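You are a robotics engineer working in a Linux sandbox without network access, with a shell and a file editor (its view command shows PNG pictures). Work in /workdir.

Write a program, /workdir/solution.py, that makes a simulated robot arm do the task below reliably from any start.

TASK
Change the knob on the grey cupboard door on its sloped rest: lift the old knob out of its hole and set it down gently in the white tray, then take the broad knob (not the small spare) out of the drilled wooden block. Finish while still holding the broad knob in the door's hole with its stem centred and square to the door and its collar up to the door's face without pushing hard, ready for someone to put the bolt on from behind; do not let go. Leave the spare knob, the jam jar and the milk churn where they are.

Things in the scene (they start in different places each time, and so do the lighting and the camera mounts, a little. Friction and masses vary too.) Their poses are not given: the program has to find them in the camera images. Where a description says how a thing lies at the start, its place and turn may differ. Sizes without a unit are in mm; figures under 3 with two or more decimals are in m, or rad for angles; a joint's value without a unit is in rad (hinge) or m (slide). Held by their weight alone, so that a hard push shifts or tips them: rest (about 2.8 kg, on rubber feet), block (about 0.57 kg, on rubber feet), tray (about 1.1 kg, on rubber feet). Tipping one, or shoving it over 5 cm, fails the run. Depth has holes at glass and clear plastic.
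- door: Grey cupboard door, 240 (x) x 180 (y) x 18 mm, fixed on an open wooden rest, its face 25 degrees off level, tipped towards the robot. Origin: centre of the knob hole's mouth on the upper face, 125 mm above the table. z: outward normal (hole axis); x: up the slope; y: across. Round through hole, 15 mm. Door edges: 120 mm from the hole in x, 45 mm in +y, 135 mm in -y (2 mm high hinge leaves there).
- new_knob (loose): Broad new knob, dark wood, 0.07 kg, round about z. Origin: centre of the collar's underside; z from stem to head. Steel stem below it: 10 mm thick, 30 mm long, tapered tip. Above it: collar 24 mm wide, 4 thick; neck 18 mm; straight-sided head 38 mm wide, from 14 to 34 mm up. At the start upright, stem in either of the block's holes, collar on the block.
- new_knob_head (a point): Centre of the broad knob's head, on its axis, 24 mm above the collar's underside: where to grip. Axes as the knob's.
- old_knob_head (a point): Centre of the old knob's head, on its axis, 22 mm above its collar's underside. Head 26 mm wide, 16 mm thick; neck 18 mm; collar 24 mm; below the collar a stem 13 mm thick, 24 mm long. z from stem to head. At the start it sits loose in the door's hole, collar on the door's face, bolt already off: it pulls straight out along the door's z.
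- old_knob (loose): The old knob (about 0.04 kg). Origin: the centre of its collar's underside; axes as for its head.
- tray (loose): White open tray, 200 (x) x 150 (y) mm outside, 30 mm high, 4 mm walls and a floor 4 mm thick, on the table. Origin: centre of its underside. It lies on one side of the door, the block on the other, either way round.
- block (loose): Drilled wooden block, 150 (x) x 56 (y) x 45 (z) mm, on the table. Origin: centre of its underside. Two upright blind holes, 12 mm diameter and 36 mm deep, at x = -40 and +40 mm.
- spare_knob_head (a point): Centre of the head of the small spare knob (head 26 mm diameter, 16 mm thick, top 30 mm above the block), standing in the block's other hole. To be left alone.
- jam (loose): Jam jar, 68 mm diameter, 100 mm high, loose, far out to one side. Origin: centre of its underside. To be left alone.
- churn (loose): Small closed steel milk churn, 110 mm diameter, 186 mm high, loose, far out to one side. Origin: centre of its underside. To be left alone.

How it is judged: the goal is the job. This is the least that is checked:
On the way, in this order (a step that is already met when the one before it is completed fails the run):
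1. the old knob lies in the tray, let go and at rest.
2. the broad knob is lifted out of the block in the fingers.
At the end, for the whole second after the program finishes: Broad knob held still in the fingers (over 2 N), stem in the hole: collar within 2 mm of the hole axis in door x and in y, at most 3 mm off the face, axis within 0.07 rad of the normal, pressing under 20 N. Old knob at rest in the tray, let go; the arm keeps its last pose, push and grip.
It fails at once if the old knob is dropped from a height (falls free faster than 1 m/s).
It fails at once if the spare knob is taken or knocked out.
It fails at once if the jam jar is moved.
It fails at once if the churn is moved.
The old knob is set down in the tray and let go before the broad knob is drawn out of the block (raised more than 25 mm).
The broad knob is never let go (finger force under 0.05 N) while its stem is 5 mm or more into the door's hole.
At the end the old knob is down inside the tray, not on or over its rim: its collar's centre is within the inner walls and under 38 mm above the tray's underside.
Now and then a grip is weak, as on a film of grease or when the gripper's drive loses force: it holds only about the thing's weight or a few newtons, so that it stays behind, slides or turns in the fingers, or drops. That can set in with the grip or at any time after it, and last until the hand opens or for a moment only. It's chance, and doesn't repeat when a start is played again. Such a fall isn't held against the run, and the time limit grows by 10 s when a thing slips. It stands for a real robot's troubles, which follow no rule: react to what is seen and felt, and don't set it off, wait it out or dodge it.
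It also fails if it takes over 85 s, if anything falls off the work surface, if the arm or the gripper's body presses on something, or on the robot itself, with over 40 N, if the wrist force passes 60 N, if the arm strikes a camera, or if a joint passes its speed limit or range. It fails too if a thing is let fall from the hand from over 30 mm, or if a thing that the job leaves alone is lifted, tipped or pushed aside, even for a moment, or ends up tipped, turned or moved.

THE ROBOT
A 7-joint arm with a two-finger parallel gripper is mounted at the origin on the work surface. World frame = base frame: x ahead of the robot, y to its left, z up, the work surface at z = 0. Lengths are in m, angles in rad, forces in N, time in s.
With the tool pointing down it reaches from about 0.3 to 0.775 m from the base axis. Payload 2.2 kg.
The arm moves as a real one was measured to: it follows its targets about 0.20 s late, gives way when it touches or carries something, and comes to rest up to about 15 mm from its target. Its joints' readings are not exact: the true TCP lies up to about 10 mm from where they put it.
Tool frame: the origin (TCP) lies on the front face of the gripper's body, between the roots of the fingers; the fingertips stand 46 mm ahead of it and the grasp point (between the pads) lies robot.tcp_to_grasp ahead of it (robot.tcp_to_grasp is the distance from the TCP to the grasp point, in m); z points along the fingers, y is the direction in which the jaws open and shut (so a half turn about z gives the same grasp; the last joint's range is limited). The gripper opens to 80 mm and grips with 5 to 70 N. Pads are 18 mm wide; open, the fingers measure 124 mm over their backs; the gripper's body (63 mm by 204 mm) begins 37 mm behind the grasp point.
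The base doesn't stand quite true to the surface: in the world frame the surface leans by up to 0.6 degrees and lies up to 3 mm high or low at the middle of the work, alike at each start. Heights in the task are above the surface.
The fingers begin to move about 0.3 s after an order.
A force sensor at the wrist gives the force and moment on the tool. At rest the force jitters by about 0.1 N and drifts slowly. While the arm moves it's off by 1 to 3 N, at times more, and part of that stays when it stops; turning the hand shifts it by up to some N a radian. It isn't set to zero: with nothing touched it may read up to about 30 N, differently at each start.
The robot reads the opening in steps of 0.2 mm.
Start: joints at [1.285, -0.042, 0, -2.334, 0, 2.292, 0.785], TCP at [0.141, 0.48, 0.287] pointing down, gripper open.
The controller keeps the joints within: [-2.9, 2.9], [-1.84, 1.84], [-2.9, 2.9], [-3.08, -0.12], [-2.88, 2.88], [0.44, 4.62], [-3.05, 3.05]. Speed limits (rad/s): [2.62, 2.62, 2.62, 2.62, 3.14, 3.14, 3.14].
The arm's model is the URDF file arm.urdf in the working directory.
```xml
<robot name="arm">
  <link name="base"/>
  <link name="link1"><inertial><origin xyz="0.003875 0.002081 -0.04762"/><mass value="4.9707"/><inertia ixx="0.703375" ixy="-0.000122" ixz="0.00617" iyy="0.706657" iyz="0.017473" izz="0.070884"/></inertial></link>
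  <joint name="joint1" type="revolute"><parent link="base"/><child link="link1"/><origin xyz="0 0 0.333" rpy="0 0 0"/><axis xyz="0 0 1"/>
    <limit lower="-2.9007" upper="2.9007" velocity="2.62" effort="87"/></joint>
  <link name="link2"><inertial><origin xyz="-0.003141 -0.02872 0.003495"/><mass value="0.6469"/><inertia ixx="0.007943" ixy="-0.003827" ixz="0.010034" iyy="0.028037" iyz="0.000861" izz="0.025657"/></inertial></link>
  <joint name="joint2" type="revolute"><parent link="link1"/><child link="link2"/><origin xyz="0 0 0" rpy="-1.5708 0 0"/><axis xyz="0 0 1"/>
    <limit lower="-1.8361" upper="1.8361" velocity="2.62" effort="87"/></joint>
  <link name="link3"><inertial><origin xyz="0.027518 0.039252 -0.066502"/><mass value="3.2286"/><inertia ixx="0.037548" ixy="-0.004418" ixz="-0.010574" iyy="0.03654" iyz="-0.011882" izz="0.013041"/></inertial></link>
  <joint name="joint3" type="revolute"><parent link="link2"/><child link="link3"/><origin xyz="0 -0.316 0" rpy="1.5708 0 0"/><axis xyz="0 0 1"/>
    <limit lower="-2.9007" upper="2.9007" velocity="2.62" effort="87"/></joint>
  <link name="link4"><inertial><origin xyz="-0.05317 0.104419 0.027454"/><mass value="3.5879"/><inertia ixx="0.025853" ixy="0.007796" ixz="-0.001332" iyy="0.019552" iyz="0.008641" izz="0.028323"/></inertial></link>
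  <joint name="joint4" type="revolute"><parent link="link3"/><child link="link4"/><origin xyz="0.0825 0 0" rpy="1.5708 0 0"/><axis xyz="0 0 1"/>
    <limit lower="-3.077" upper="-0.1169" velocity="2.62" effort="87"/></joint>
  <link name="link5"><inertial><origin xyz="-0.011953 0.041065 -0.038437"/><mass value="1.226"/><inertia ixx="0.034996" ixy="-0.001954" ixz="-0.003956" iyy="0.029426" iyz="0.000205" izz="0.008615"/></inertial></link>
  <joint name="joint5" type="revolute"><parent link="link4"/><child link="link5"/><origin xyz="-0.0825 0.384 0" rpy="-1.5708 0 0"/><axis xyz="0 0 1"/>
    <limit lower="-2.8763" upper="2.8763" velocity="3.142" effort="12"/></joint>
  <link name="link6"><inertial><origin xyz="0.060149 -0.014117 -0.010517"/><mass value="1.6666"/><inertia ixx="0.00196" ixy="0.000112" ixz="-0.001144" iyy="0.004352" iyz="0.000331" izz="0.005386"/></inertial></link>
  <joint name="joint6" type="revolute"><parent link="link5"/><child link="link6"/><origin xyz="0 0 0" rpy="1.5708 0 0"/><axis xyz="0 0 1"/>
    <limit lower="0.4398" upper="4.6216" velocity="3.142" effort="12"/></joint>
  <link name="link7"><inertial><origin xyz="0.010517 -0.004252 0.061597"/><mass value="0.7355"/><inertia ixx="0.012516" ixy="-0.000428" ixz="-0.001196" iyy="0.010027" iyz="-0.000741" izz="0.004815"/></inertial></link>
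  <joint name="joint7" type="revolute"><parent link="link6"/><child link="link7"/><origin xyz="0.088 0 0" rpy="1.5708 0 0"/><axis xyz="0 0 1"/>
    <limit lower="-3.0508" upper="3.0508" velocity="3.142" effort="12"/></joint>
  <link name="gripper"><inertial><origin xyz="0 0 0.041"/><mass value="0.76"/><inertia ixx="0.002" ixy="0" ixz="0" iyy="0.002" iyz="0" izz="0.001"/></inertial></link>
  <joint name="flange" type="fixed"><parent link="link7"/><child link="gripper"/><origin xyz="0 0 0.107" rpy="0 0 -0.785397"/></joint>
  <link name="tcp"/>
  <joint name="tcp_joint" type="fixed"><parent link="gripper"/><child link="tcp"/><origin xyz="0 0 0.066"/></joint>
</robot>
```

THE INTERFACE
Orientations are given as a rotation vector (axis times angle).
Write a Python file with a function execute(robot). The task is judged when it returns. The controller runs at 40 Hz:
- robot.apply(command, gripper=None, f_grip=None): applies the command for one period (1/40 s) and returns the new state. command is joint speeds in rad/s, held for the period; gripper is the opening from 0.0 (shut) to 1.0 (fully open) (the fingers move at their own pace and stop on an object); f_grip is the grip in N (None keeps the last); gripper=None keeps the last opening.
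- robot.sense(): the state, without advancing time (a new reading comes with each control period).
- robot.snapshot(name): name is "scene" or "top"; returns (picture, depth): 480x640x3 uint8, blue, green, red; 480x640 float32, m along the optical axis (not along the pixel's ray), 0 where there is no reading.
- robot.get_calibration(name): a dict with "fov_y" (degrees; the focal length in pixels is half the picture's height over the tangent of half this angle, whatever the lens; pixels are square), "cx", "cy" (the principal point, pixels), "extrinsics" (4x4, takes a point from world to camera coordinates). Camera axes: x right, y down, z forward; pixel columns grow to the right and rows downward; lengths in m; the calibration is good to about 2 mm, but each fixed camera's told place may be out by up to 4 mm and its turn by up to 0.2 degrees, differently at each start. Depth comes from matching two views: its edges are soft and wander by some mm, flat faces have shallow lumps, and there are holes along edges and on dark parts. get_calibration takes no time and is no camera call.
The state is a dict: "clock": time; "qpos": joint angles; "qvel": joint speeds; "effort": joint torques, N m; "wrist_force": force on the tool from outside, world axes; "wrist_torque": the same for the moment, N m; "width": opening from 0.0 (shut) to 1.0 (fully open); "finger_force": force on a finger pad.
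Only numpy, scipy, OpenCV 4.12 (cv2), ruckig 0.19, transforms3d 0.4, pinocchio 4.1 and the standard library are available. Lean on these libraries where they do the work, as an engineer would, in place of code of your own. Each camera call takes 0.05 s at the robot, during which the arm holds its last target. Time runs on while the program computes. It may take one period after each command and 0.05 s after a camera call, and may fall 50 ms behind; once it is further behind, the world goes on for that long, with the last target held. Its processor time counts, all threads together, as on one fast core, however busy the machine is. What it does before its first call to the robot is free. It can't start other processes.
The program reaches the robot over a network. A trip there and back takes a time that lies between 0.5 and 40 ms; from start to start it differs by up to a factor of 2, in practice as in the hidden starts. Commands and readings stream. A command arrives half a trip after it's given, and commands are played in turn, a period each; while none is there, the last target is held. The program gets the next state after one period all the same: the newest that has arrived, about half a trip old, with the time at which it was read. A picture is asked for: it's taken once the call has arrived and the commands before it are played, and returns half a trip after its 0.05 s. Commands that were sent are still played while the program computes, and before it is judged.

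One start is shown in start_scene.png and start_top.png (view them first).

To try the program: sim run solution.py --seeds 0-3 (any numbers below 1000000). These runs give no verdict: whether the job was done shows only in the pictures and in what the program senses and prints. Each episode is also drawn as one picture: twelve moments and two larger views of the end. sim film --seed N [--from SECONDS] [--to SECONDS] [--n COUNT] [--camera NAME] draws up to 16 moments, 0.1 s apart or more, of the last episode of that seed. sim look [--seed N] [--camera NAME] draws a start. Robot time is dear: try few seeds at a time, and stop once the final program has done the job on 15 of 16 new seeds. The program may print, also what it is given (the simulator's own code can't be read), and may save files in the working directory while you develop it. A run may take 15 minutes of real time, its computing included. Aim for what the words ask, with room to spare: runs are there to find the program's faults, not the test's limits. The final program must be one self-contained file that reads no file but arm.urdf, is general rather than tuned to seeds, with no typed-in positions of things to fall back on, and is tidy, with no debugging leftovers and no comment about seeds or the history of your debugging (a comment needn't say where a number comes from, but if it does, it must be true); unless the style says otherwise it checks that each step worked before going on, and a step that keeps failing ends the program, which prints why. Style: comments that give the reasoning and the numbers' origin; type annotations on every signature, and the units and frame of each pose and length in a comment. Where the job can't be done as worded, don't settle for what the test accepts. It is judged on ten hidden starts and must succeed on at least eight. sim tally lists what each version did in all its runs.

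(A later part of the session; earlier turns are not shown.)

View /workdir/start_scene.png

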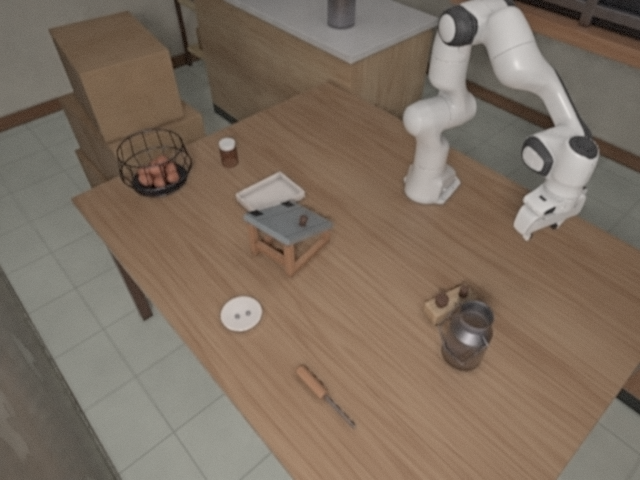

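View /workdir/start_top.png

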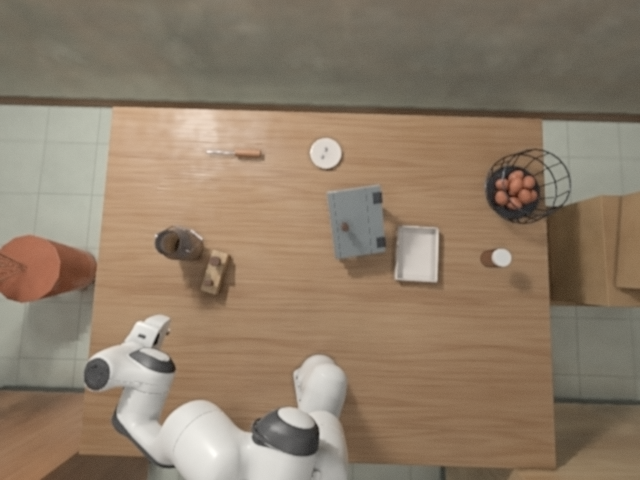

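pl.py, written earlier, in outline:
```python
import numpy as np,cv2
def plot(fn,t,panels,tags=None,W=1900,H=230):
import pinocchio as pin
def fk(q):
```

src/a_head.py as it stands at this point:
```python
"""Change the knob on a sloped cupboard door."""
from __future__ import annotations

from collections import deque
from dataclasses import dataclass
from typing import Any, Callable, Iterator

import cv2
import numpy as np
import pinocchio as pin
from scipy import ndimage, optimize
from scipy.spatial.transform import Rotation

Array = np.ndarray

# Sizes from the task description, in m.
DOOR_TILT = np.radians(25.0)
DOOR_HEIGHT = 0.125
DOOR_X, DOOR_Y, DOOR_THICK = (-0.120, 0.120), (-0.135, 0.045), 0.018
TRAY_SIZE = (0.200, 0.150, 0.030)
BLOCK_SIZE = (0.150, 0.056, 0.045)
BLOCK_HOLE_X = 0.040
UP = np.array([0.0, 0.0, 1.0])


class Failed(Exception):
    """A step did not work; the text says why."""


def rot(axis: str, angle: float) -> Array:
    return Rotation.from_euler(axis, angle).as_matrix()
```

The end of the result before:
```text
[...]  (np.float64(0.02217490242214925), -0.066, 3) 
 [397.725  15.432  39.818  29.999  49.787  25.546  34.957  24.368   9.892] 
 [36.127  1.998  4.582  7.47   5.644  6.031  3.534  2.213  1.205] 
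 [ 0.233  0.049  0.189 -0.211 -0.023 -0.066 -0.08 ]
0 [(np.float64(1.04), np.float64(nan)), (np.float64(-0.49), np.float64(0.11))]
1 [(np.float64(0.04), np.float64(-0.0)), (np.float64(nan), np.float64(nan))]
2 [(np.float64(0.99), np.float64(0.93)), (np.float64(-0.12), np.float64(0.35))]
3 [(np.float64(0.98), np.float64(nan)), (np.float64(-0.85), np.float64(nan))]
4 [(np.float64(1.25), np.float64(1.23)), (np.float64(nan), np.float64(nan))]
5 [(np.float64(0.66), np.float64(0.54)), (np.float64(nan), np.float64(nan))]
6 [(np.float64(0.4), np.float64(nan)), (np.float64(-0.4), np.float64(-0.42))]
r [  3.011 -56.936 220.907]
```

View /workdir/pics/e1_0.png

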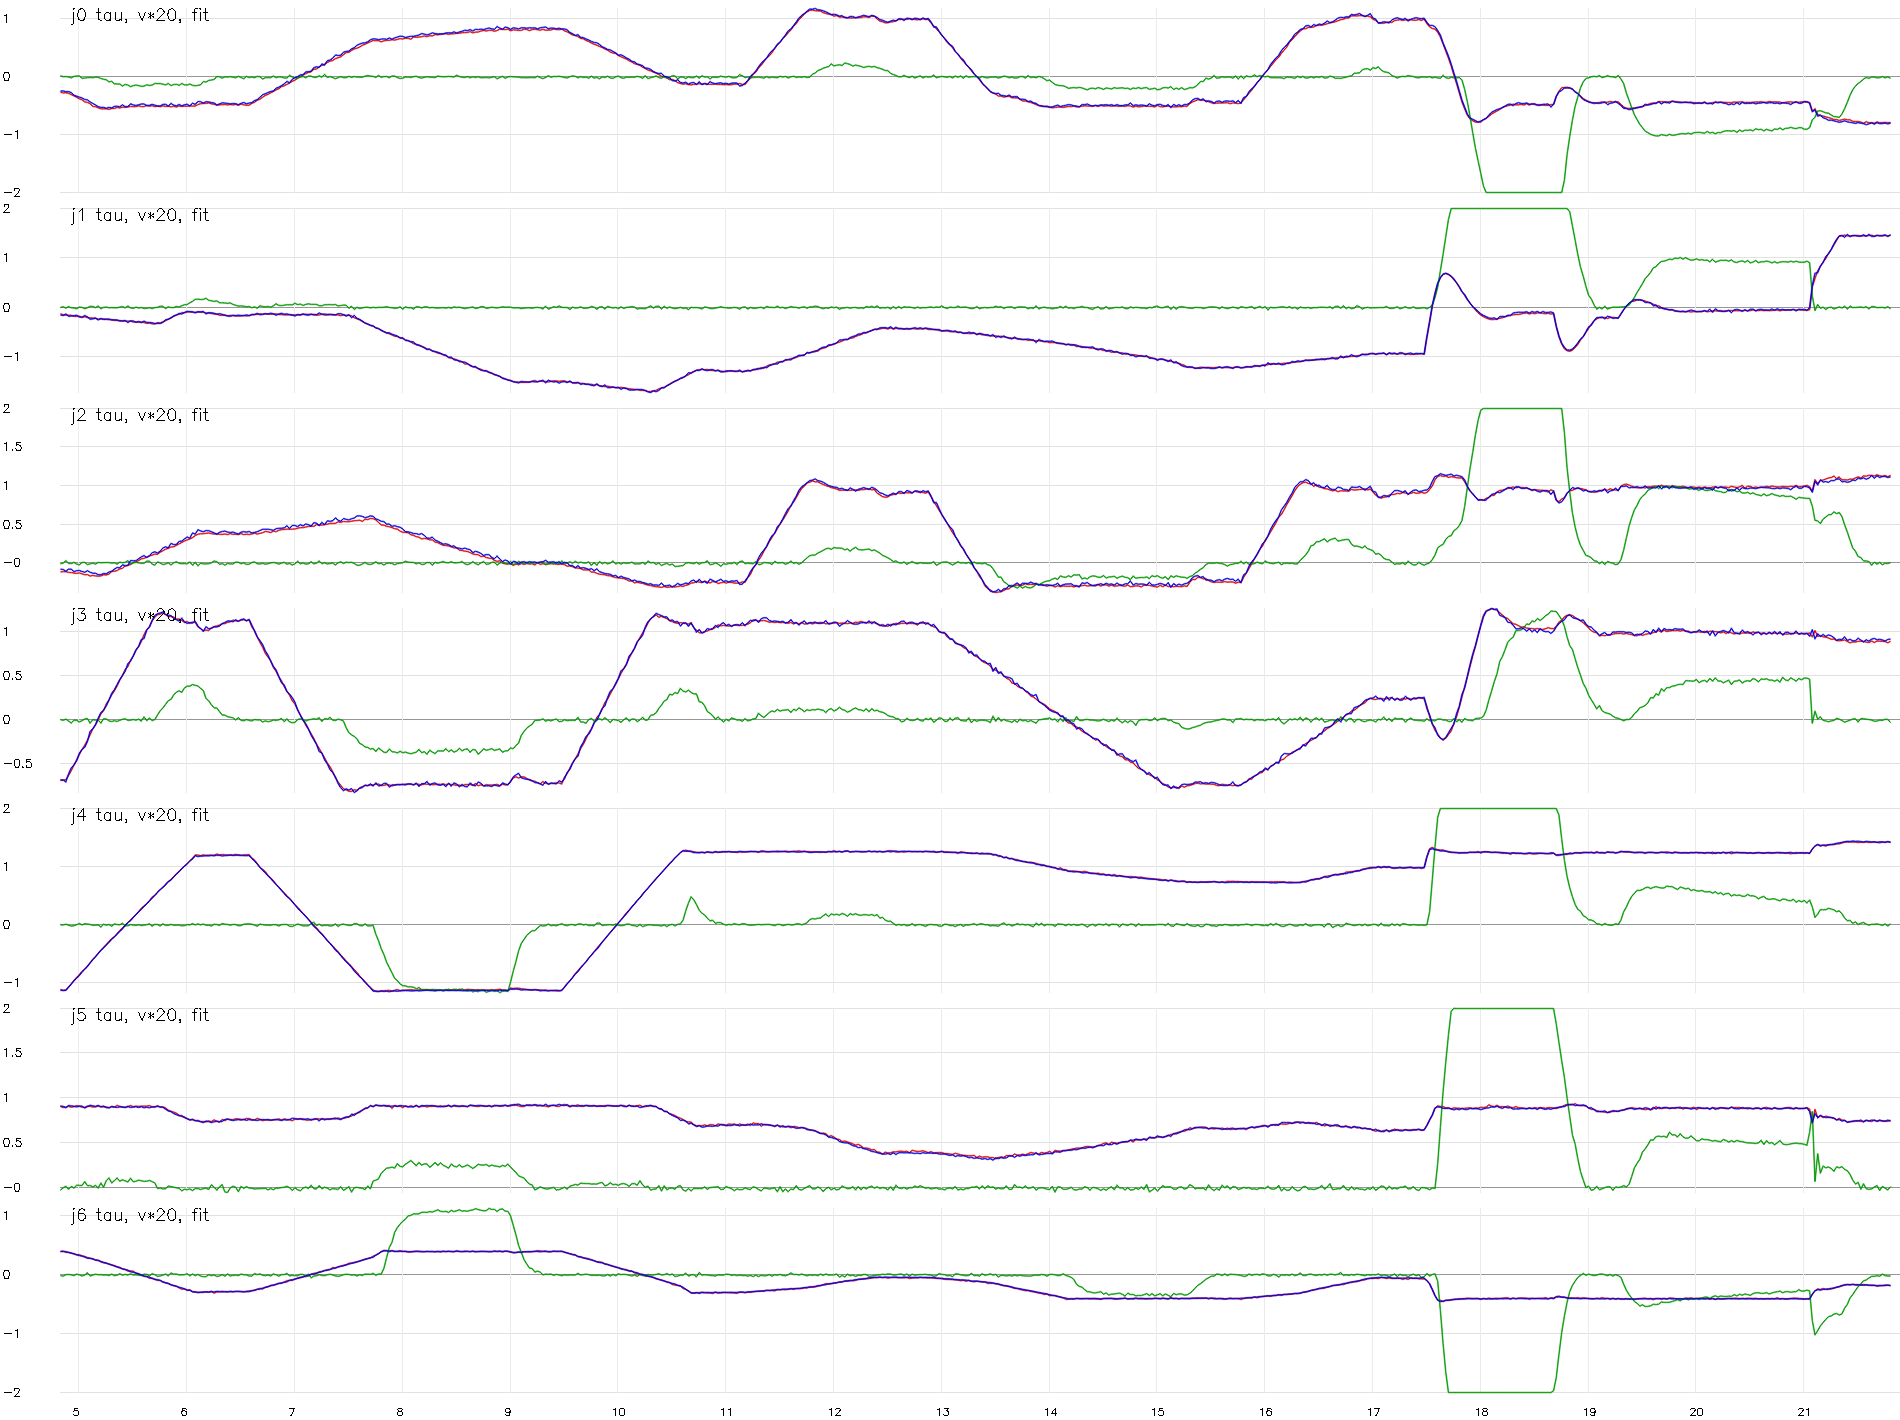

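```bash
cd /workdir; cat > a3.py <<'E'
from pl import *
import pickle,glob,sys
from scipy.signal import savgol_filter as sg
np.set_printoptions(precision=3,suppress=True,linewidth=170)
for i,f in enumerate(sorted(glob.glob('data/e1_*'))):
    L,D=pickle.load(open(f,'rb')); A=lambda k:np.array([l[k] for l in L])
    q=A('qpos');v=A('qvel');a=sg(v,7,2,1,.025,axis=0)
    tau=A('effort')-np.array([pin.rnea(m,d,*x).copy() for x in zip(q,v,a)])
    F=np.linalg.norm(A('wrist_force')-L[170]['wrist_force'],axis=1); t=A('clock')
    free=(t<21)|((t>23.9)&(t<27))
    for j in range(7):
        k=free&(abs(v[:,j])>.008); X=np.c_[np.sign(v[:,j]),np.ones(len(t)),v[:,j],a[:,j]][k]
        c=np.linalg.lstsq(X,tau[k,j],rcond=None)[0]; s=k&(t>4)
        print(j,c,(X@c-tau[k,j]).std().round(3),np.median(tau[s&(v[:,j]>0),j]).round(2),np.median(tau[s&(v[:,j]<0),j]).round(2))
from lib import rot
def ik(T,q,fix):
    q=q.copy()
    for _ in range(100):
        P=fk(q); e=np.r_[T.translation-P.translation,pin.log3(T.rotation@P.rotation.T)]; J=jac(q); J[:,fix]=0
        q+=np.clip(J.T@np.linalg.solve(J@J.T+1e-5*np.eye(6),e),-.2,.2)
    return q,np.linalg.norm(e)
for x,yaw in((.48,0),(.48,.35),(.55,0),(.55,.35),(.62,.35)):
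    R=rot('z',yaw)@rot('y',-.436)
    for q3 in(0,.5,-.5,1.,-1.,1.5,-1.5):
        o=[]
        for h in(.02,.09):
            q,e=ik(pin.SE3(R@rot('x',np.pi),np.array([x,0,.125])+h*R[:,2]),np.array([-q3,.2,q3,-2.4,0,2.8,.78]),2); o+=[q,round(e,4),np.linalg.svd(jac(q)*np.array([1,1,1,.3,.3,.3])[:,None])[1][-1].round(3)]
        print(x,yaw,*o)
E
python a3.py 2>&1 | grep -v -i warn
```

```text
  return _methods._mean(a, axis=axis, dtype=dtype,
  ret = ret.dtype.type(ret / rcount)
0 [ 0.824  0.304 -1.697 -0.095] 0.097 1.08 -0.47
1 [ 1.151 -1.154 -0.568  0.173] 0.1 -0.07 -2.29
2 [ 0.653  0.4   -1.489 -0.259] 0.092 0.98 -0.29
3 [ 0.898  0.159 -0.881 -0.102] 0.046 1.02 -0.73
4 [1.178 0.063 0.04  0.018] 0.016 1.24 -1.11
5 [ 0.635  0.269 -0.337 -0.126] 0.039 0.9 -0.36
6 [ 0.406 -0.003 -0.152  0.016] 0.009 0.4 -0.4
0 [ 0.809  0.302 -1.788 -0.12 ] 0.075 1.05 -0.47
1 [ 1.131 -1.057 -0.139  0.183] 0.071 0.05 -2.19
2 [ 0.662  0.414 -1.577 -0.281] 0.089 0.98 -0.31
3 [ 0.899  0.079 -0.475  0.087] 0.062 0.94 -0.85
4 [ 1.192  0.066 -0.11   0.061] 0.013 1.25 -1.12
5 [ 0.335  0.335 -0.259  0.094] 0.011 0.66 nan
6 [0.4   0.001 0.06  0.045] 0.008 0.4 -0.4
0.48 0 [ 0.     0.094  0.    -2.751  0.     3.281  0.785] 0.0 0.015 [-0.    -0.198  0.    -2.846 -0.     3.083  0.785] 0.0 0.04
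0.48 0 [-0.217  0.138  0.5   -2.622  0.841  3.27   0.071] 0.0921 0.014 [-0.38  -0.21   0.5   -2.819  0.542  3.056  0.388] 0.0 0.044
0.48 0 [ 0.302  0.098 -0.5   -2.713 -0.675  3.272  1.418] 0.1335 0.012 [ 0.38  -0.21  -0.5   -2.819 -0.542  3.056  1.183] 0.0 0.044
0.48 0 [-0.783  0.197  1.    -2.566  0.65   3.28   0.358] 0.2458 0.031 [-0.815 -0.289  1.    -2.764  0.979  2.959  0.066] 0.0 0.06
0.48 0 [ 0.822  0.043 -1.    -2.662 -0.66   3.294  1.396] 0.4028 0.008 [ 0.815 -0.289 -1.    -2.764 -0.979  2.959  1.505] 0.0 0.06
0.48 0 [-1.317  0.009  1.5   -2.827  0.09   3.246  0.681] 0.0274 0.002 [-1.441 -1.028  1.5   -2.633  1.6    2.053 -0.529] 0.3842 0.145
0.48 0 [ 1.685 -0.006 -1.5   -2.844  0.053  3.252  0.683] 0.0451 0.001 [ 1.145 -1.    -1.5   -2.804 -1.2    2.239  1.707] 0.4034 0.124
0.48 0.35 [ 0.132  0.097  0.    -2.591  1.286  3.046 -0.698] 0.0 0.034 [ 0.041 -0.189  0.    -2.77   0.738  2.949 -0.225] 0.0 0.048
0.48 0.35 [-0.371  0.106  0.5   -2.605  1.202  3.091 -0.641] 0.0 0.03 [-0.436 -0.205  0.5   -2.741  0.951  2.88  -0.377] 0.0 0.06
0.48 0.35 [ 0.632  0.113 -0.5   -2.581  1.352  2.998 -0.738] 0.0 0.038 [ 0.48  -0.223 -0.5   -2.804  0.388  3.005  0.03 ] 0.0 0.043
0.48 0.35 [-0.891  0.156  1.    -2.646  0.966  3.161 -0.459] 0.0 0.029 [-0.93  -0.312  1.    -2.709  1.176  2.746 -0.525] 0.0 0.08
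0.48 0.35 [ 1.128  0.187 -1.    -2.571  1.441  2.907 -0.78 ] 0.0 0.047 [ 0.829 -0.312 -1.    -2.809 -0.307  3.011  0.534] 0.0 0.059
0.48 0.35 [-1.366  0.237  1.5   -2.671  0.8    3.201 -0.02 ] 0.5274 0.044 [-1.414 -1.     1.5   -2.605  1.3    2.    -0.613] 0.5741 0.154
0.48 0.35 [ 1.843 -0.135 -1.5   -2.558  0.833  3.093 -0.358] 0.1224 0.026 [ 1.137 -1.    -1.5   -2.712 -1.274  2.175  1.286] 0.3735 0.136
0.55 0 [-0.     0.231  0.    -2.527 -0.     3.193  0.786] 0.0 0.035 [-0.    -0.013  0.    -2.626 -0.     3.049  0.785] 0.0 0.032
0.55 0 [-0.654  0.297  0.5   -2.419 -1.074  3.079  1.643] 0.0 0.034 [-0.493 -0.015  0.5   -2.626  0.038  3.049  0.757] 0.0 0.03
0.55 0 [ 0.654  0.297 -0.5   -2.419  1.074  3.079 -0.072] 0.0 0.034 [ 0.493 -0.015 -0.5   -2.626 -0.038  3.049  0.814] 0.0 0.03
0.55 0 [-1.143  0.49   1.    -2.37  -1.419  2.853  1.843] 0.0 0.061 [-0.981 -0.023  1.    -2.625  0.105  3.048  0.706] 0.0 0.022
0.55 0 [ 1.143  0.49  -1.    -2.37   1.419  2.853 -0.272] 0.0 0.061 [ 0.981 -0.023 -1.    -2.625 -0.105  3.048  0.864] 0.0 0.022
0.55 0 [-1.316  0.23   1.5   -2.732  0.4    3.205  0.38 ] 0.4819 0.041 [-1.429 -0.083  1.5   -2.609  0.415  3.029  0.472] 0.0 0.019
0.55 0 [ 1.1    0.182 -1.5   -2.476 -0.8    2.968  1.534] 0.4312 0.04 [ 1.429 -0.083 -1.5   -2.609 -0.415  3.029  1.098] 0.0 0.019
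0.55 0.35 [ 0.089  0.233  0.    -2.416  1.009  3.012 -0.458] 0.0 0.042 [ 0.023 -0.004  0.    -2.557  0.671  2.921 -0.172] 0.0 0.05
0.55 0.35 [-0.451  0.254  0.5   -2.474  0.594  3.105 -0.144] 0.0 0.041 [-0.477 -0.005  0.5   -2.556  0.676  2.92  -0.176] 0.0 0.052
0.55 0.35 [ 0.588  0.274 -0.5   -2.384  1.22   2.906 -0.594] 0.0 0.053 [ 0.522 -0.005 -0.5   -2.557  0.664  2.923 -0.167] 0.0 0.044
0.55 0.35 [-1.192  0.532  1.    -2.396 -1.136  2.956  1.194] 0.0 0.057 [-0.976 -0.007  1.    -2.555  0.686  2.918 -0.183] 0.0 0.045
0.55 0.35 [ 1.066  0.439 -1.    -2.361  1.433  2.707 -0.687] 0.0 0.077 [ 1.021 -0.009 -1.    -2.559  0.651  2.926 -0.157] 0.0 0.03
0.55 0.35 [-1.1    0.2    1.5   -2.441  0.4    2.933  0.38 ] 0.4559 0.043 [-1.471 -0.029  1.5   -2.548  0.74   2.903 -0.222] 0.0 0.015
0.55 0.35 [ 1.435  1.334 -1.5   -2.381  1.895  1.894 -0.609] 0.0 0.161 [ 1.468 -0.129 -1.5   -2.592  0.249  2.981  0.14 ] 0.0 0.025
0.62 0.35 [ 0.049  0.372  0.    -2.215  0.751  2.957 -0.232] 0.0 0.059 [ 0.004  0.165  0.    -2.335  0.567  2.872 -0.08 ] 0.0 0.062
0.62 0.35 [-0.537  0.422  0.5   -2.268 -0.071  3.038  0.39 ] 0.0 0.072 [-0.514  0.183  0.5   -2.354  0.324  2.91   0.095] 0.0 0.059
0.62 0.35 [ 0.541  0.433 -0.5   -2.165  1.113  2.81  -0.464] 0.0 0.072 [ 0.509  0.193 -0.5   -2.312  0.766  2.817 -0.219] 0.0 0.066
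0.62 0.35 [-1.094  0.73   1.    -2.161 -1.148  2.788  1.153] 0.0 0.083 [-1.076  0.315  1.    -2.358 -0.268  2.915  0.534] 0.0 0.067
0.62 0.35 [ 0.984  0.66  -1.    -2.134  1.429  2.542 -0.588] 0.0 0.102 [ 0.995  0.321 -1.    -2.277  1.034  2.692 -0.388] 0.0 0.079
0.62 0.35 [-1.1    0.026  1.5   -2.245  0.4    2.862  0.38 ] 0.3749 0.012 [-1.5    0.2    1.5   -2.547  0.     3.106  0.78 ] 0.2047 0.04
0.62 0.35 [ 0.758  1.448 -1.5   -1.721 -1.255  4.52   2.563] 0.0 0.108 [ 1.5    0.2   -1.5   -2.63   0.     3.223  0.78 ] 0.5953 0.038
```

```bash
cd /workdir; cat > src/c_arm.py <<'E'


PERIOD = 1 / 40
FULL_OPENING = 0.080
JOINT_STIFFNESS = np.array([40.0, 30.0, 50.0, 25.0, 35.0, 25.0, 10.0])
JOINT_DAMPING = np.array([4.0, 6.0, 5.0, 5.0, 3.0, 2.0, 1.0])
FLANGE_STIFFNESS = np.array([400.0] * 3 + [15.0] * 3)
FLANGE_DAMPING = np.array([37.0] * 3 + [2.0] * 3)
FRICTION = np.array([0.77, 1.11, 0.64, 0.88, 1.18, 0.62, 0.40])
SAG = np.array([0.07, -1.15, 0.15, 0.33, 0.09, 0.25, 0.08])
LAG = 3
SENSOR_TO_TCP = 0.173


def profile(distance: float, speed: float, acceleration: float) -> Iterator[float]:
    request, path = ruckig.InputParameter(1), ruckig.Trajectory(1)
    request.current_position, request.target_position = [0.0], [max(distance, 1e-6)]
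    request.max_velocity, request.max_acceleration, request.max_jerk = [speed], [acceleration], [6 * acceleration]
    ruckig.Ruckig(1).calculate(request, path)
    for k in range(1, int(path.duration / PERIOD) + 2):
        yield path.at_time(min(k * PERIOD, path.duration))[0][0] / max(distance, 1e-6)


class Arm:
    def __init__(self, robot: Any, model: pin.Model) -> None:
        self.robot, self.model, self.data = robot, model, model.createData()
        self.tcp, self.flange = model.getFrameId("tcp"), model.getFrameId("gripper")
        self.ahead = pin.SE3(np.eye(3), robot.tcp_to_grasp * UP)
        self.lever = SENSOR_TO_TCP + robot.tcp_to_grasp
        self.state = robot.sense()
        self.target = np.array(self.state["qpos"])
        self.plan = deque([self.target.copy()] * (LAG + 1), maxlen=LAG + 1)
        self.sag = SAG.copy()
        self.opening, self.grip = FULL_OPENING, 10.0
        self.wrenches: deque[Array] = deque(maxlen=8)
        self.zero = np.zeros(6)
        self.touching = False

    def forward(self, q: Array) -> pin.SE3:
        pin.framesForwardKinematics(self.model, self.data, q)
        return self.data.oMf[self.tcp] * self.ahead

    def towards(self, goal: pin.SE3, q: Array, steps: int = 2) -> Array:
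        for _ in range(steps):
            miss = pin.log6(self.forward(q).actInv(goal)).vector
            jac = self.ahead.inverse().action @ pin.computeFrameJacobian(self.model, self.data, q, self.tcp, pin.LOCAL)
            move = jac.T @ np.linalg.solve(jac @ jac.T + 1e-4 * np.eye(6), miss)
            q = q + move * min(1.0, 0.15 / max(abs(move).max(), 1e-9))
        return q

    @property
    def pose(self) -> pin.SE3:
        return self.forward(self.state["qpos"])

    @property
    def planned(self) -> pin.SE3:
        return self.forward(self.plan[-1])

    @property
    def width(self) -> float:
        return self.state["width"] * FULL_OPENING

    def step(self, q: Array) -> None:
        speed = (q - self.plan[-1]) / PERIOD
        acceleration = (speed - (self.plan[-1] - self.plan[-2]) / PERIOD) / PERIOD
        error = self.plan[-LAG] - self.state["qpos"]
        jac = pin.computeFrameJacobian(self.model, self.data, q, self.flange, pin.LOCAL_WORLD_ALIGNED)
        stiffness = np.diag(JOINT_STIFFNESS) + jac.T * FLANGE_STIFFNESS @ jac
        damping = np.diag(JOINT_DAMPING) + jac.T * FLANGE_DAMPING @ jac
        inertia = pin.crba(self.model, self.data, q)
        if not self.touching and abs(speed).max() < 0.25:
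            self.sag += np.clip(2.0 * stiffness @ error, -0.6, 0.6) * PERIOD
            self.sag = np.clip(self.sag, SAG - 0.6, SAG + 0.6)
        direction = np.clip((speed + error / 0.2) / 0.005, -1.0, 1.0)
        torque = damping @ speed + inertia @ np.clip(acceleration, -3, 3) * 0.8 + 0.9 * FRICTION * direction + self.sag
        wanted = q + 0.4 * error + np.linalg.solve(stiffness, torque)
        command = (wanted - self.target) / PERIOD
        command *= min(1.0, 1.8 / max(abs(command).max(), 1e-9))
        self.target = self.target + command * PERIOD
        self.plan.append(q)
        self.state = self.robot.apply(command, self.opening / FULL_OPENING, self.grip)
        self.wrenches.append(np.r_[self.state["wrist_force"], self.state["wrist_torque"]])

    def wait(self, seconds: float) -> None:
        for _ in range(round(seconds / PERIOD)):
            self.step(self.plan[-1])

    def swing(self, goal: Array) -> None:
        start = self.plan[-1]
        span = (abs(goal - start) / [0.7, 0.7, 0.7, 0.7, 1.0, 1.0, 1.2]).max()
        for share in profile(span, 1.2, 2.5):
            self.step(start + share * (goal - start))

    def line(self, goal: Array, speed: float, stop: Callable[[], bool] | None = None) -> bool:
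        start = self.planned
        for share in profile(float(np.linalg.norm(goal - start.translation)), speed, 0.5):
            self.step(self.towards(pin.SE3(start.rotation, start.translation + share * (goal - start.translation)), self.plan[-1]))
            if stop and stop():
                return True
        return False
E
sed -i 's/^import pinocchio as pin/import pinocchio as pin\nimport ruckig/' src/a_head.py
cat > fake.py <<'E'
import numpy as np,pinocchio as pin
from collections import deque
from lib import *
class Fake:
    tcp_to_grasp=.0374
    def __init__(s,q,seed=0,lag=2.8):
        r=np.random.default_rng(seed); s.m=pin.buildModelFromUrdf('arm.urdf'); s.m.armature[:]=[.1]*7; s.d=s.m.createData(); s.q=q.copy(); s.v=np.zeros(7); s.t=0
        s.f=FRICTION*r.uniform(.88,1.12,7); s.b=SAG+r.uniform(-.15,.15,7); s.h=[q.copy()]*400; s.lag=lag; s.log=[]; s.fid=s.m.getFrameId('gripper')
    def sense(s): return dict(clock=s.t,qpos=s.q.copy(),qvel=s.v.copy(),wrist_force=np.zeros(3),wrist_torque=np.zeros(3),width=1,finger_force=0)
    def apply(s,c,g=None,f=None):
        dt=.0025
        for i in range(10):
            s.h.append(s.h[-1]+c*dt); qc=s.h[-1-int(s.lag*10)]
            J=pin.computeFrameJacobian(s.m,s.d,s.q,s.fid,pin.LOCAL_WORLD_ALIGNED); M=pin.crba(s.m,s.d,s.q)
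            D=np.diag(JOINT_DAMPING)+J.T*FLANGE_DAMPING@J
            tau=(np.diag(JOINT_STIFFNESS)+J.T*FLANGE_STIFFNESS@J)@(qc-s.q)-s.b
            A=np.linalg.inv(M+dt*D); v=A@(M@s.v+dt*tau); lam=getattr(s,'lam',np.zeros(7)); v+=A@lam
            for _ in range(4):
                for j in range(7):
                    n=np.clip(lam[j]-v[j]/A[j,j],-s.f[j]*dt,s.f[j]*dt); v+=A[:,j]*(n-lam[j]); lam[j]=n
            s.lam=lam; s.v=v; s.q=s.q+v*dt
        s.t+=.025; return s.sense()
if __name__=='__main__':
    from pl import plot
    P=[]
    for seed in range(3):
        m=pin.buildModelFromUrdf('arm.urdf'); R=Fake(np.array([1.285,-0.042,0,-2.334,0,2.292,0.785]),seed,[2.8,2.2,3.4][seed]); a=Arm(R,m); log=[]
        st=a.step
        def step(q): st(q); log.append((R.t,a.pose,a.forward(a.plan[-LAG])))
        a.step=step
        Rd=rot('z',.1)@rot('y',-.436); o=np.array([.55,0,.125]); q=a.towards(pin.SE3(Rd@rot('x',np.pi),o+Rd[:,2]*.13),np.array([1.1,.6,-1.1,-2.3,1.4,2.8,0]),50); print(q)
        a.swing(q); a.line(o+Rd[:,2]*.04,.15); a.line(o+Rd[:,2]*.02,.02); a.wait(.5)
        for ax in(0,1):
            for dd in(.003,-.003,0): a.line(o+Rd[:,2]*.02+dd*Rd[:,ax],.006); a.wait(.4)
        a.wait(1)
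        t=np.array([l[0] for l in log]); P+=[('pos',[np.r_[(l[1].translation-o)@Rd,(l[2].translation-o)@Rd]*1e3-[0,0,20]*2 for l in log],-6,6),('roterr',[pin.log3(l[1].rotation.T@l[2].rotation)*1e3 for l in log],-15,15)]
    plot('pics/f.png',t,P)
E
cat src/a_head.py src/b_see.py src/c_arm.py > lib.py; python fake.py
```

View /workdir/pics/f.png

```text
[ 1.94314473  0.41296474 -1.87117299 -2.5710218   1.05124752  2.7032334
 -0.09591008]
[ 1.94314473  0.41296474 -1.87117299 -2.5710218   1.05124752  2.7032334
 -0.09591008]
[ 1.94314473  0.41296474 -1.87117299 -2.5710218   1.05124752  2.7032334
 -0.09591008]
```

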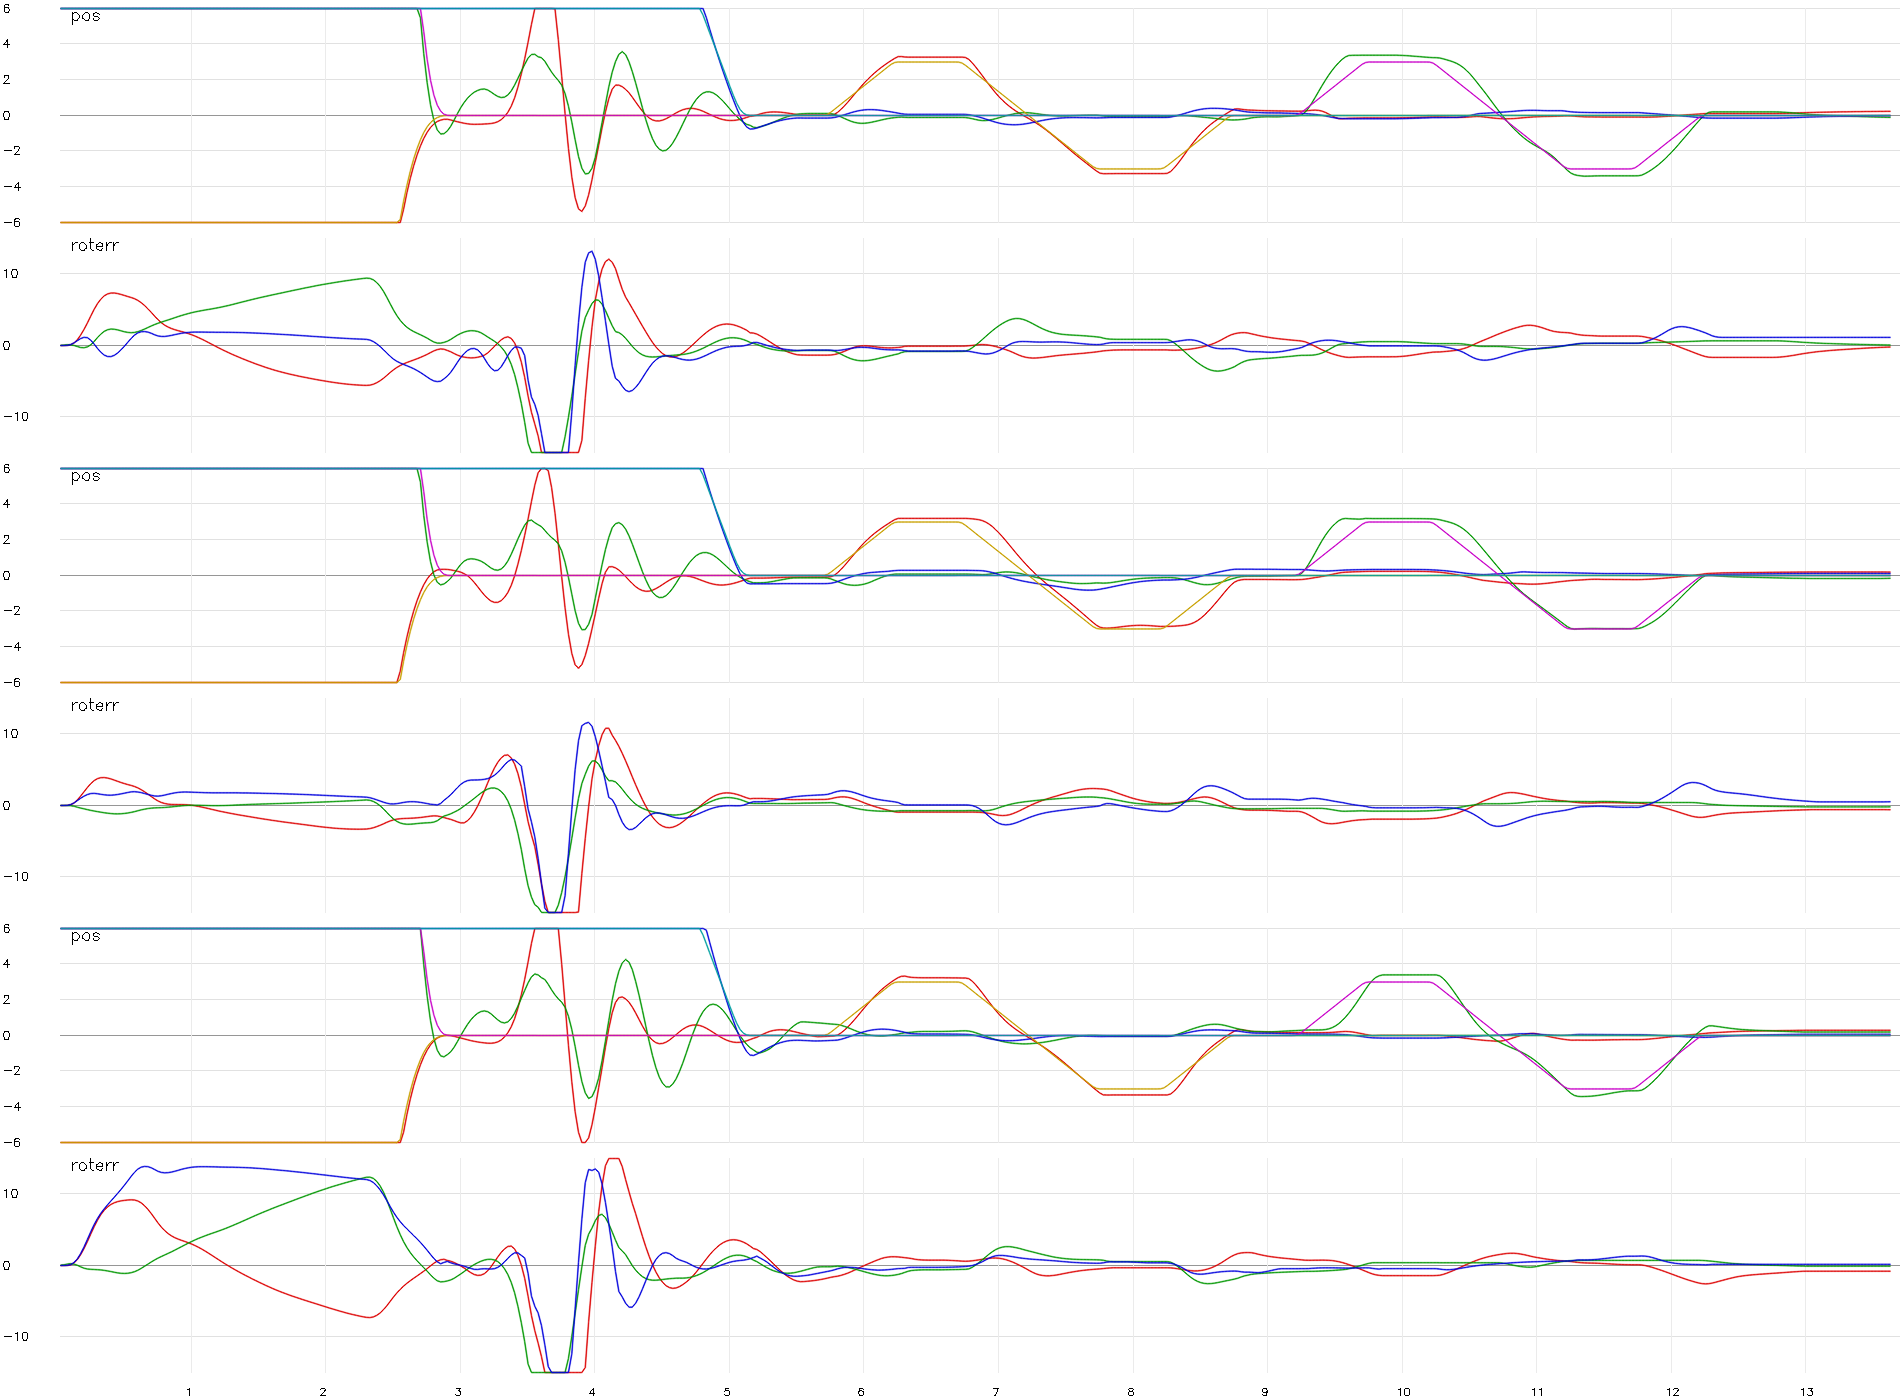

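```bash
cd /workdir; cat > a4.py <<'E'
from pl import *
from lib import rot
np.set_printoptions(precision=2,suppress=True,linewidth=170)
def ik(T,q,fix):
    q=q.copy()
    for _ in range(100):
        P=fk(q); e=np.r_[T.translation-P.translation,pin.log3(T.rotation@P.rotation.T)]; J=jac(q); J[:,fix]=0
        s=J.T@np.linalg.solve(J@J.T+1e-5*np.eye(6),e); q+=s*min(1,.15/abs(s).max())
    return q,np.linalg.norm(e)
for q2 in(.7,.9,1.1):
  for x,y,yaw,tilt in((.48,.1,-.4,1),(.48,0,0,1),(.48,-.05,.4,1),(.62,.1,-.4,1),(.62,0,.4,1),(.35,.4,0,0),(.56,-.3,0,0),(.4,-.4,0,0),(.35,-.22,0,0),(.58,.42,0,0)):
    R=rot('z',yaw)@rot('y',-.436*tilt); o=[]
    for h in((.02,.13) if tilt else (-.07,.14)):
        q,e=ik(pin.SE3(R@rot('x',np.pi),np.array([x,y,.125])+h*R[:,2]),np.array([np.arctan2(y,x)+1.3,q2,-1.3,-2.3,1.2,2.2,0]),1); o+=[q,round(e,3),np.linalg.norm(np.linalg.pinv(jac(q))[:,:3],2).round(1)]
    print(q2,x,y,yaw,*o)
E
python a4.py
```

```text
0.7 0.48 0.1 -0.4 [ 1.77  0.7  -1.27 -2.55  1.23  2.84  0.67] 0.0 9.4 [ 2.35  0.7  -1.87 -2.7   0.75  2.65  1.04] 0.0 7.8
0.7 0.48 0 0 [ 1.59  0.7  -1.39 -2.57  1.69  2.62 -0.39] 0.0 8.5 [ 2.18  0.7  -2.02 -2.77  1.23  2.57 -0.06] 0.0 8.4
0.7 0.48 -0.05 0.4 [ 1.4   0.7  -1.46 -2.55  1.66  2.34 -0.93] 0.0 7.9 [ 1.83  0.7  -2.03 -2.68  1.31  2.25 -0.75] 0.0 7.5
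0.7 0.62 0.1 -0.4 [ 1.2   0.7  -0.95 -2.15  0.8   2.83  0.91] 0.0 6.1 [ 1.68  0.7  -1.43 -2.27  0.8   2.6   0.93] 0.0 6.9
0.7 0.62 0 0.4 [ 1.01  0.7  -1.05 -2.13  1.46  2.47 -0.65] 0.0 5.7 [ 1.39  0.7  -1.54 -2.27  1.34  2.26 -0.57] 0.0 6.9
0.7 0.35 0.4 0 [ 1.76  0.7  -0.85 -2.2   0.92  2.49  1.02] 0.0 5.5 [ 2.31  0.7  -1.61 -2.16  0.78  1.99  1.09] 0.0 6.8
0.7 0.56 -0.3 0 [-0.16  0.7  -0.35 -1.86  0.37  2.49  0.06] 0.0 5.5 [ 0.51  0.7  -1.22 -1.77  0.71  1.94 -0.14] 0.0 6.9
0.7 0.4 -0.4 0 [-0.02  0.7  -0.74 -2.1   0.8   2.49 -0.53] 0.0 5.3 [ 0.52  0.7  -1.49 -2.04  0.77  1.97 -0.52] 0.0 6.7
0.7 0.35 -0.22 0 [ 0.77  0.7  -1.13 -2.55  1.24  2.48 -0.62] 0.0 7.7 [ 1.44  0.7  -2.05 -2.54  0.7   2.06 -0.32] 0.0 6.5
0.7 0.58 0.42 0 [ 0.59  0.7   0.04 -1.58 -0.03  2.47  1.43] 0.212 6.5 [ 1.13  0.7  -0.7  -1.38  0.46  1.91  1.18] 0.0 8.2
0.9 0.48 0.1 -0.4 [ 1.84  0.9  -1.34 -2.52  1.4   2.66  0.59] 0.0 7.3 [ 2.26  0.9  -1.79 -2.67  1.02  2.5   0.87] 0.0 6.9
0.9 0.48 0 0 [ 1.64  0.9  -1.44 -2.58  1.76  2.44 -0.35] 0.0 6.9 [ 2.05  0.9  -1.92 -2.75  1.37  2.37 -0.12] 0.0 7.5
0.9 0.48 -0.05 0.4 [ 1.43  0.9  -1.5  -2.56  1.73  2.16 -0.91] 0.0 6.4 [ 1.7   0.9  -1.94 -2.67  1.42  2.06 -0.79] 0.0 6.6
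0.9 0.62 0.1 -0.4 [ 1.35  0.9  -1.12 -2.11  1.14  2.66  0.72] 0.0 5.3 [ 1.7   0.9  -1.5  -2.24  1.04  2.45  0.8 ] 0.0 5.6
0.9 0.62 0 0.4 [ 1.14  0.9  -1.23 -2.13  1.61  2.28 -0.65] 0.0 5.3 [ 1.39  0.9  -1.6  -2.27  1.47  2.09 -0.59] 0.0 5.7
0.9 0.35 0.4 0 [ 1.95  0.9  -1.06 -2.18  1.17  2.3   0.9 ] 0.0 5.2 [ 2.28  0.9  -1.66 -2.14  0.95  1.85  0.99] 0.0 5.6
0.9 0.56 -0.3 0 [ 0.25  0.9  -0.81 -1.81  0.87  2.31 -0.22] 0.0 5.6 [ 0.57  0.9  -1.4  -1.74  0.92  1.81 -0.24] 0.0 6.3
0.9 0.4 -0.4 0 [ 0.21  0.9  -0.99 -2.06  1.09  2.31 -0.68] 0.0 5.2 [ 0.53  0.9  -1.58 -2.01  0.95  1.84 -0.62] 0.0 5.7
0.9 0.35 -0.22 0 [ 0.88  0.9  -1.23 -2.54  1.39  2.29 -0.68] 0.0 6.3 [ 1.3   0.9  -1.96 -2.52  0.88  1.91 -0.45] 0.0 5.8
0.9 0.58 0.42 0 [ 0.86  0.9  -0.29 -1.46  0.31  2.31  1.24] 0.0 7.2 [ 1.34  0.9  -1.1  -1.35  0.79  1.78  1.03] 0.0 8.3
1.1 0.48 0.1 -0.4 [ 1.88  1.1  -1.39 -2.52  1.52  2.48  0.56] 0.0 6.0 [ 2.21  1.1  -1.75 -2.64  1.19  2.33  0.77] 0.0 6.1
1.1 0.48 0 0 [ 1.67  1.1  -1.47 -2.59  1.82  2.27 -0.31] 0.0 5.8 [ 1.97  1.1  -1.87 -2.74  1.48  2.18 -0.15] 0.0 6.5
1.1 0.48 -0.05 0.4 [ 1.44  1.1  -1.53 -2.57  1.81  1.99 -0.87] 0.0 5.5 [ 1.61  1.1  -1.9  -2.67  1.52  1.87 -0.81] 0.0 5.8
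1.1 0.62 0.1 -0.4 [ 1.44  1.1  -1.26 -2.09  1.35  2.49  0.64] 0.0 4.9 [ 1.7   1.1  -1.56 -2.22  1.22  2.29  0.71] 0.0 4.9
1.1 0.62 0 0.4 [ 1.21  1.1  -1.35 -2.13  1.73  2.1  -0.64] 0.0 4.9 [ 1.38  1.1  -1.66 -2.27  1.59  1.91 -0.6 ] 0.0 4.9
1.1 0.35 0.4 0 [ 2.06  1.1  -1.2  -2.16  1.34  2.12  0.84] 0.0 4.8 [ 2.25  1.1  -1.71 -2.12  1.1   1.7   0.91] 0.0 5.0
1.1 0.56 -0.3 0 [ 0.41  1.1  -1.05 -1.78  1.15  2.13 -0.33] 0.0 5.5 [ 0.59  1.1  -1.54 -1.72  1.11  1.66 -0.32] 0.0 5.8
1.1 0.4 -0.4 0 [ 0.33  1.1  -1.16 -2.04  1.28  2.12 -0.75] 0.0 4.9 [ 0.51  1.1  -1.66 -2.    1.11  1.69 -0.69] 0.0 5.1
1.1 0.35 -0.22 0 [ 0.96  1.1  -1.3  -2.53  1.5   2.11 -0.7 ] 0.0 5.4 [ 1.2   1.1  -1.92 -2.5   1.02  1.75 -0.54] 0.0 5.1
1.1 0.58 0.42 0 [ 1.22  1.1  -0.82 -1.42  0.87  2.13  0.99] 0.0 7.3 [ 1.42  1.1  -1.36 -1.33  1.06  1.64  0.94] 0.0 7.9
```

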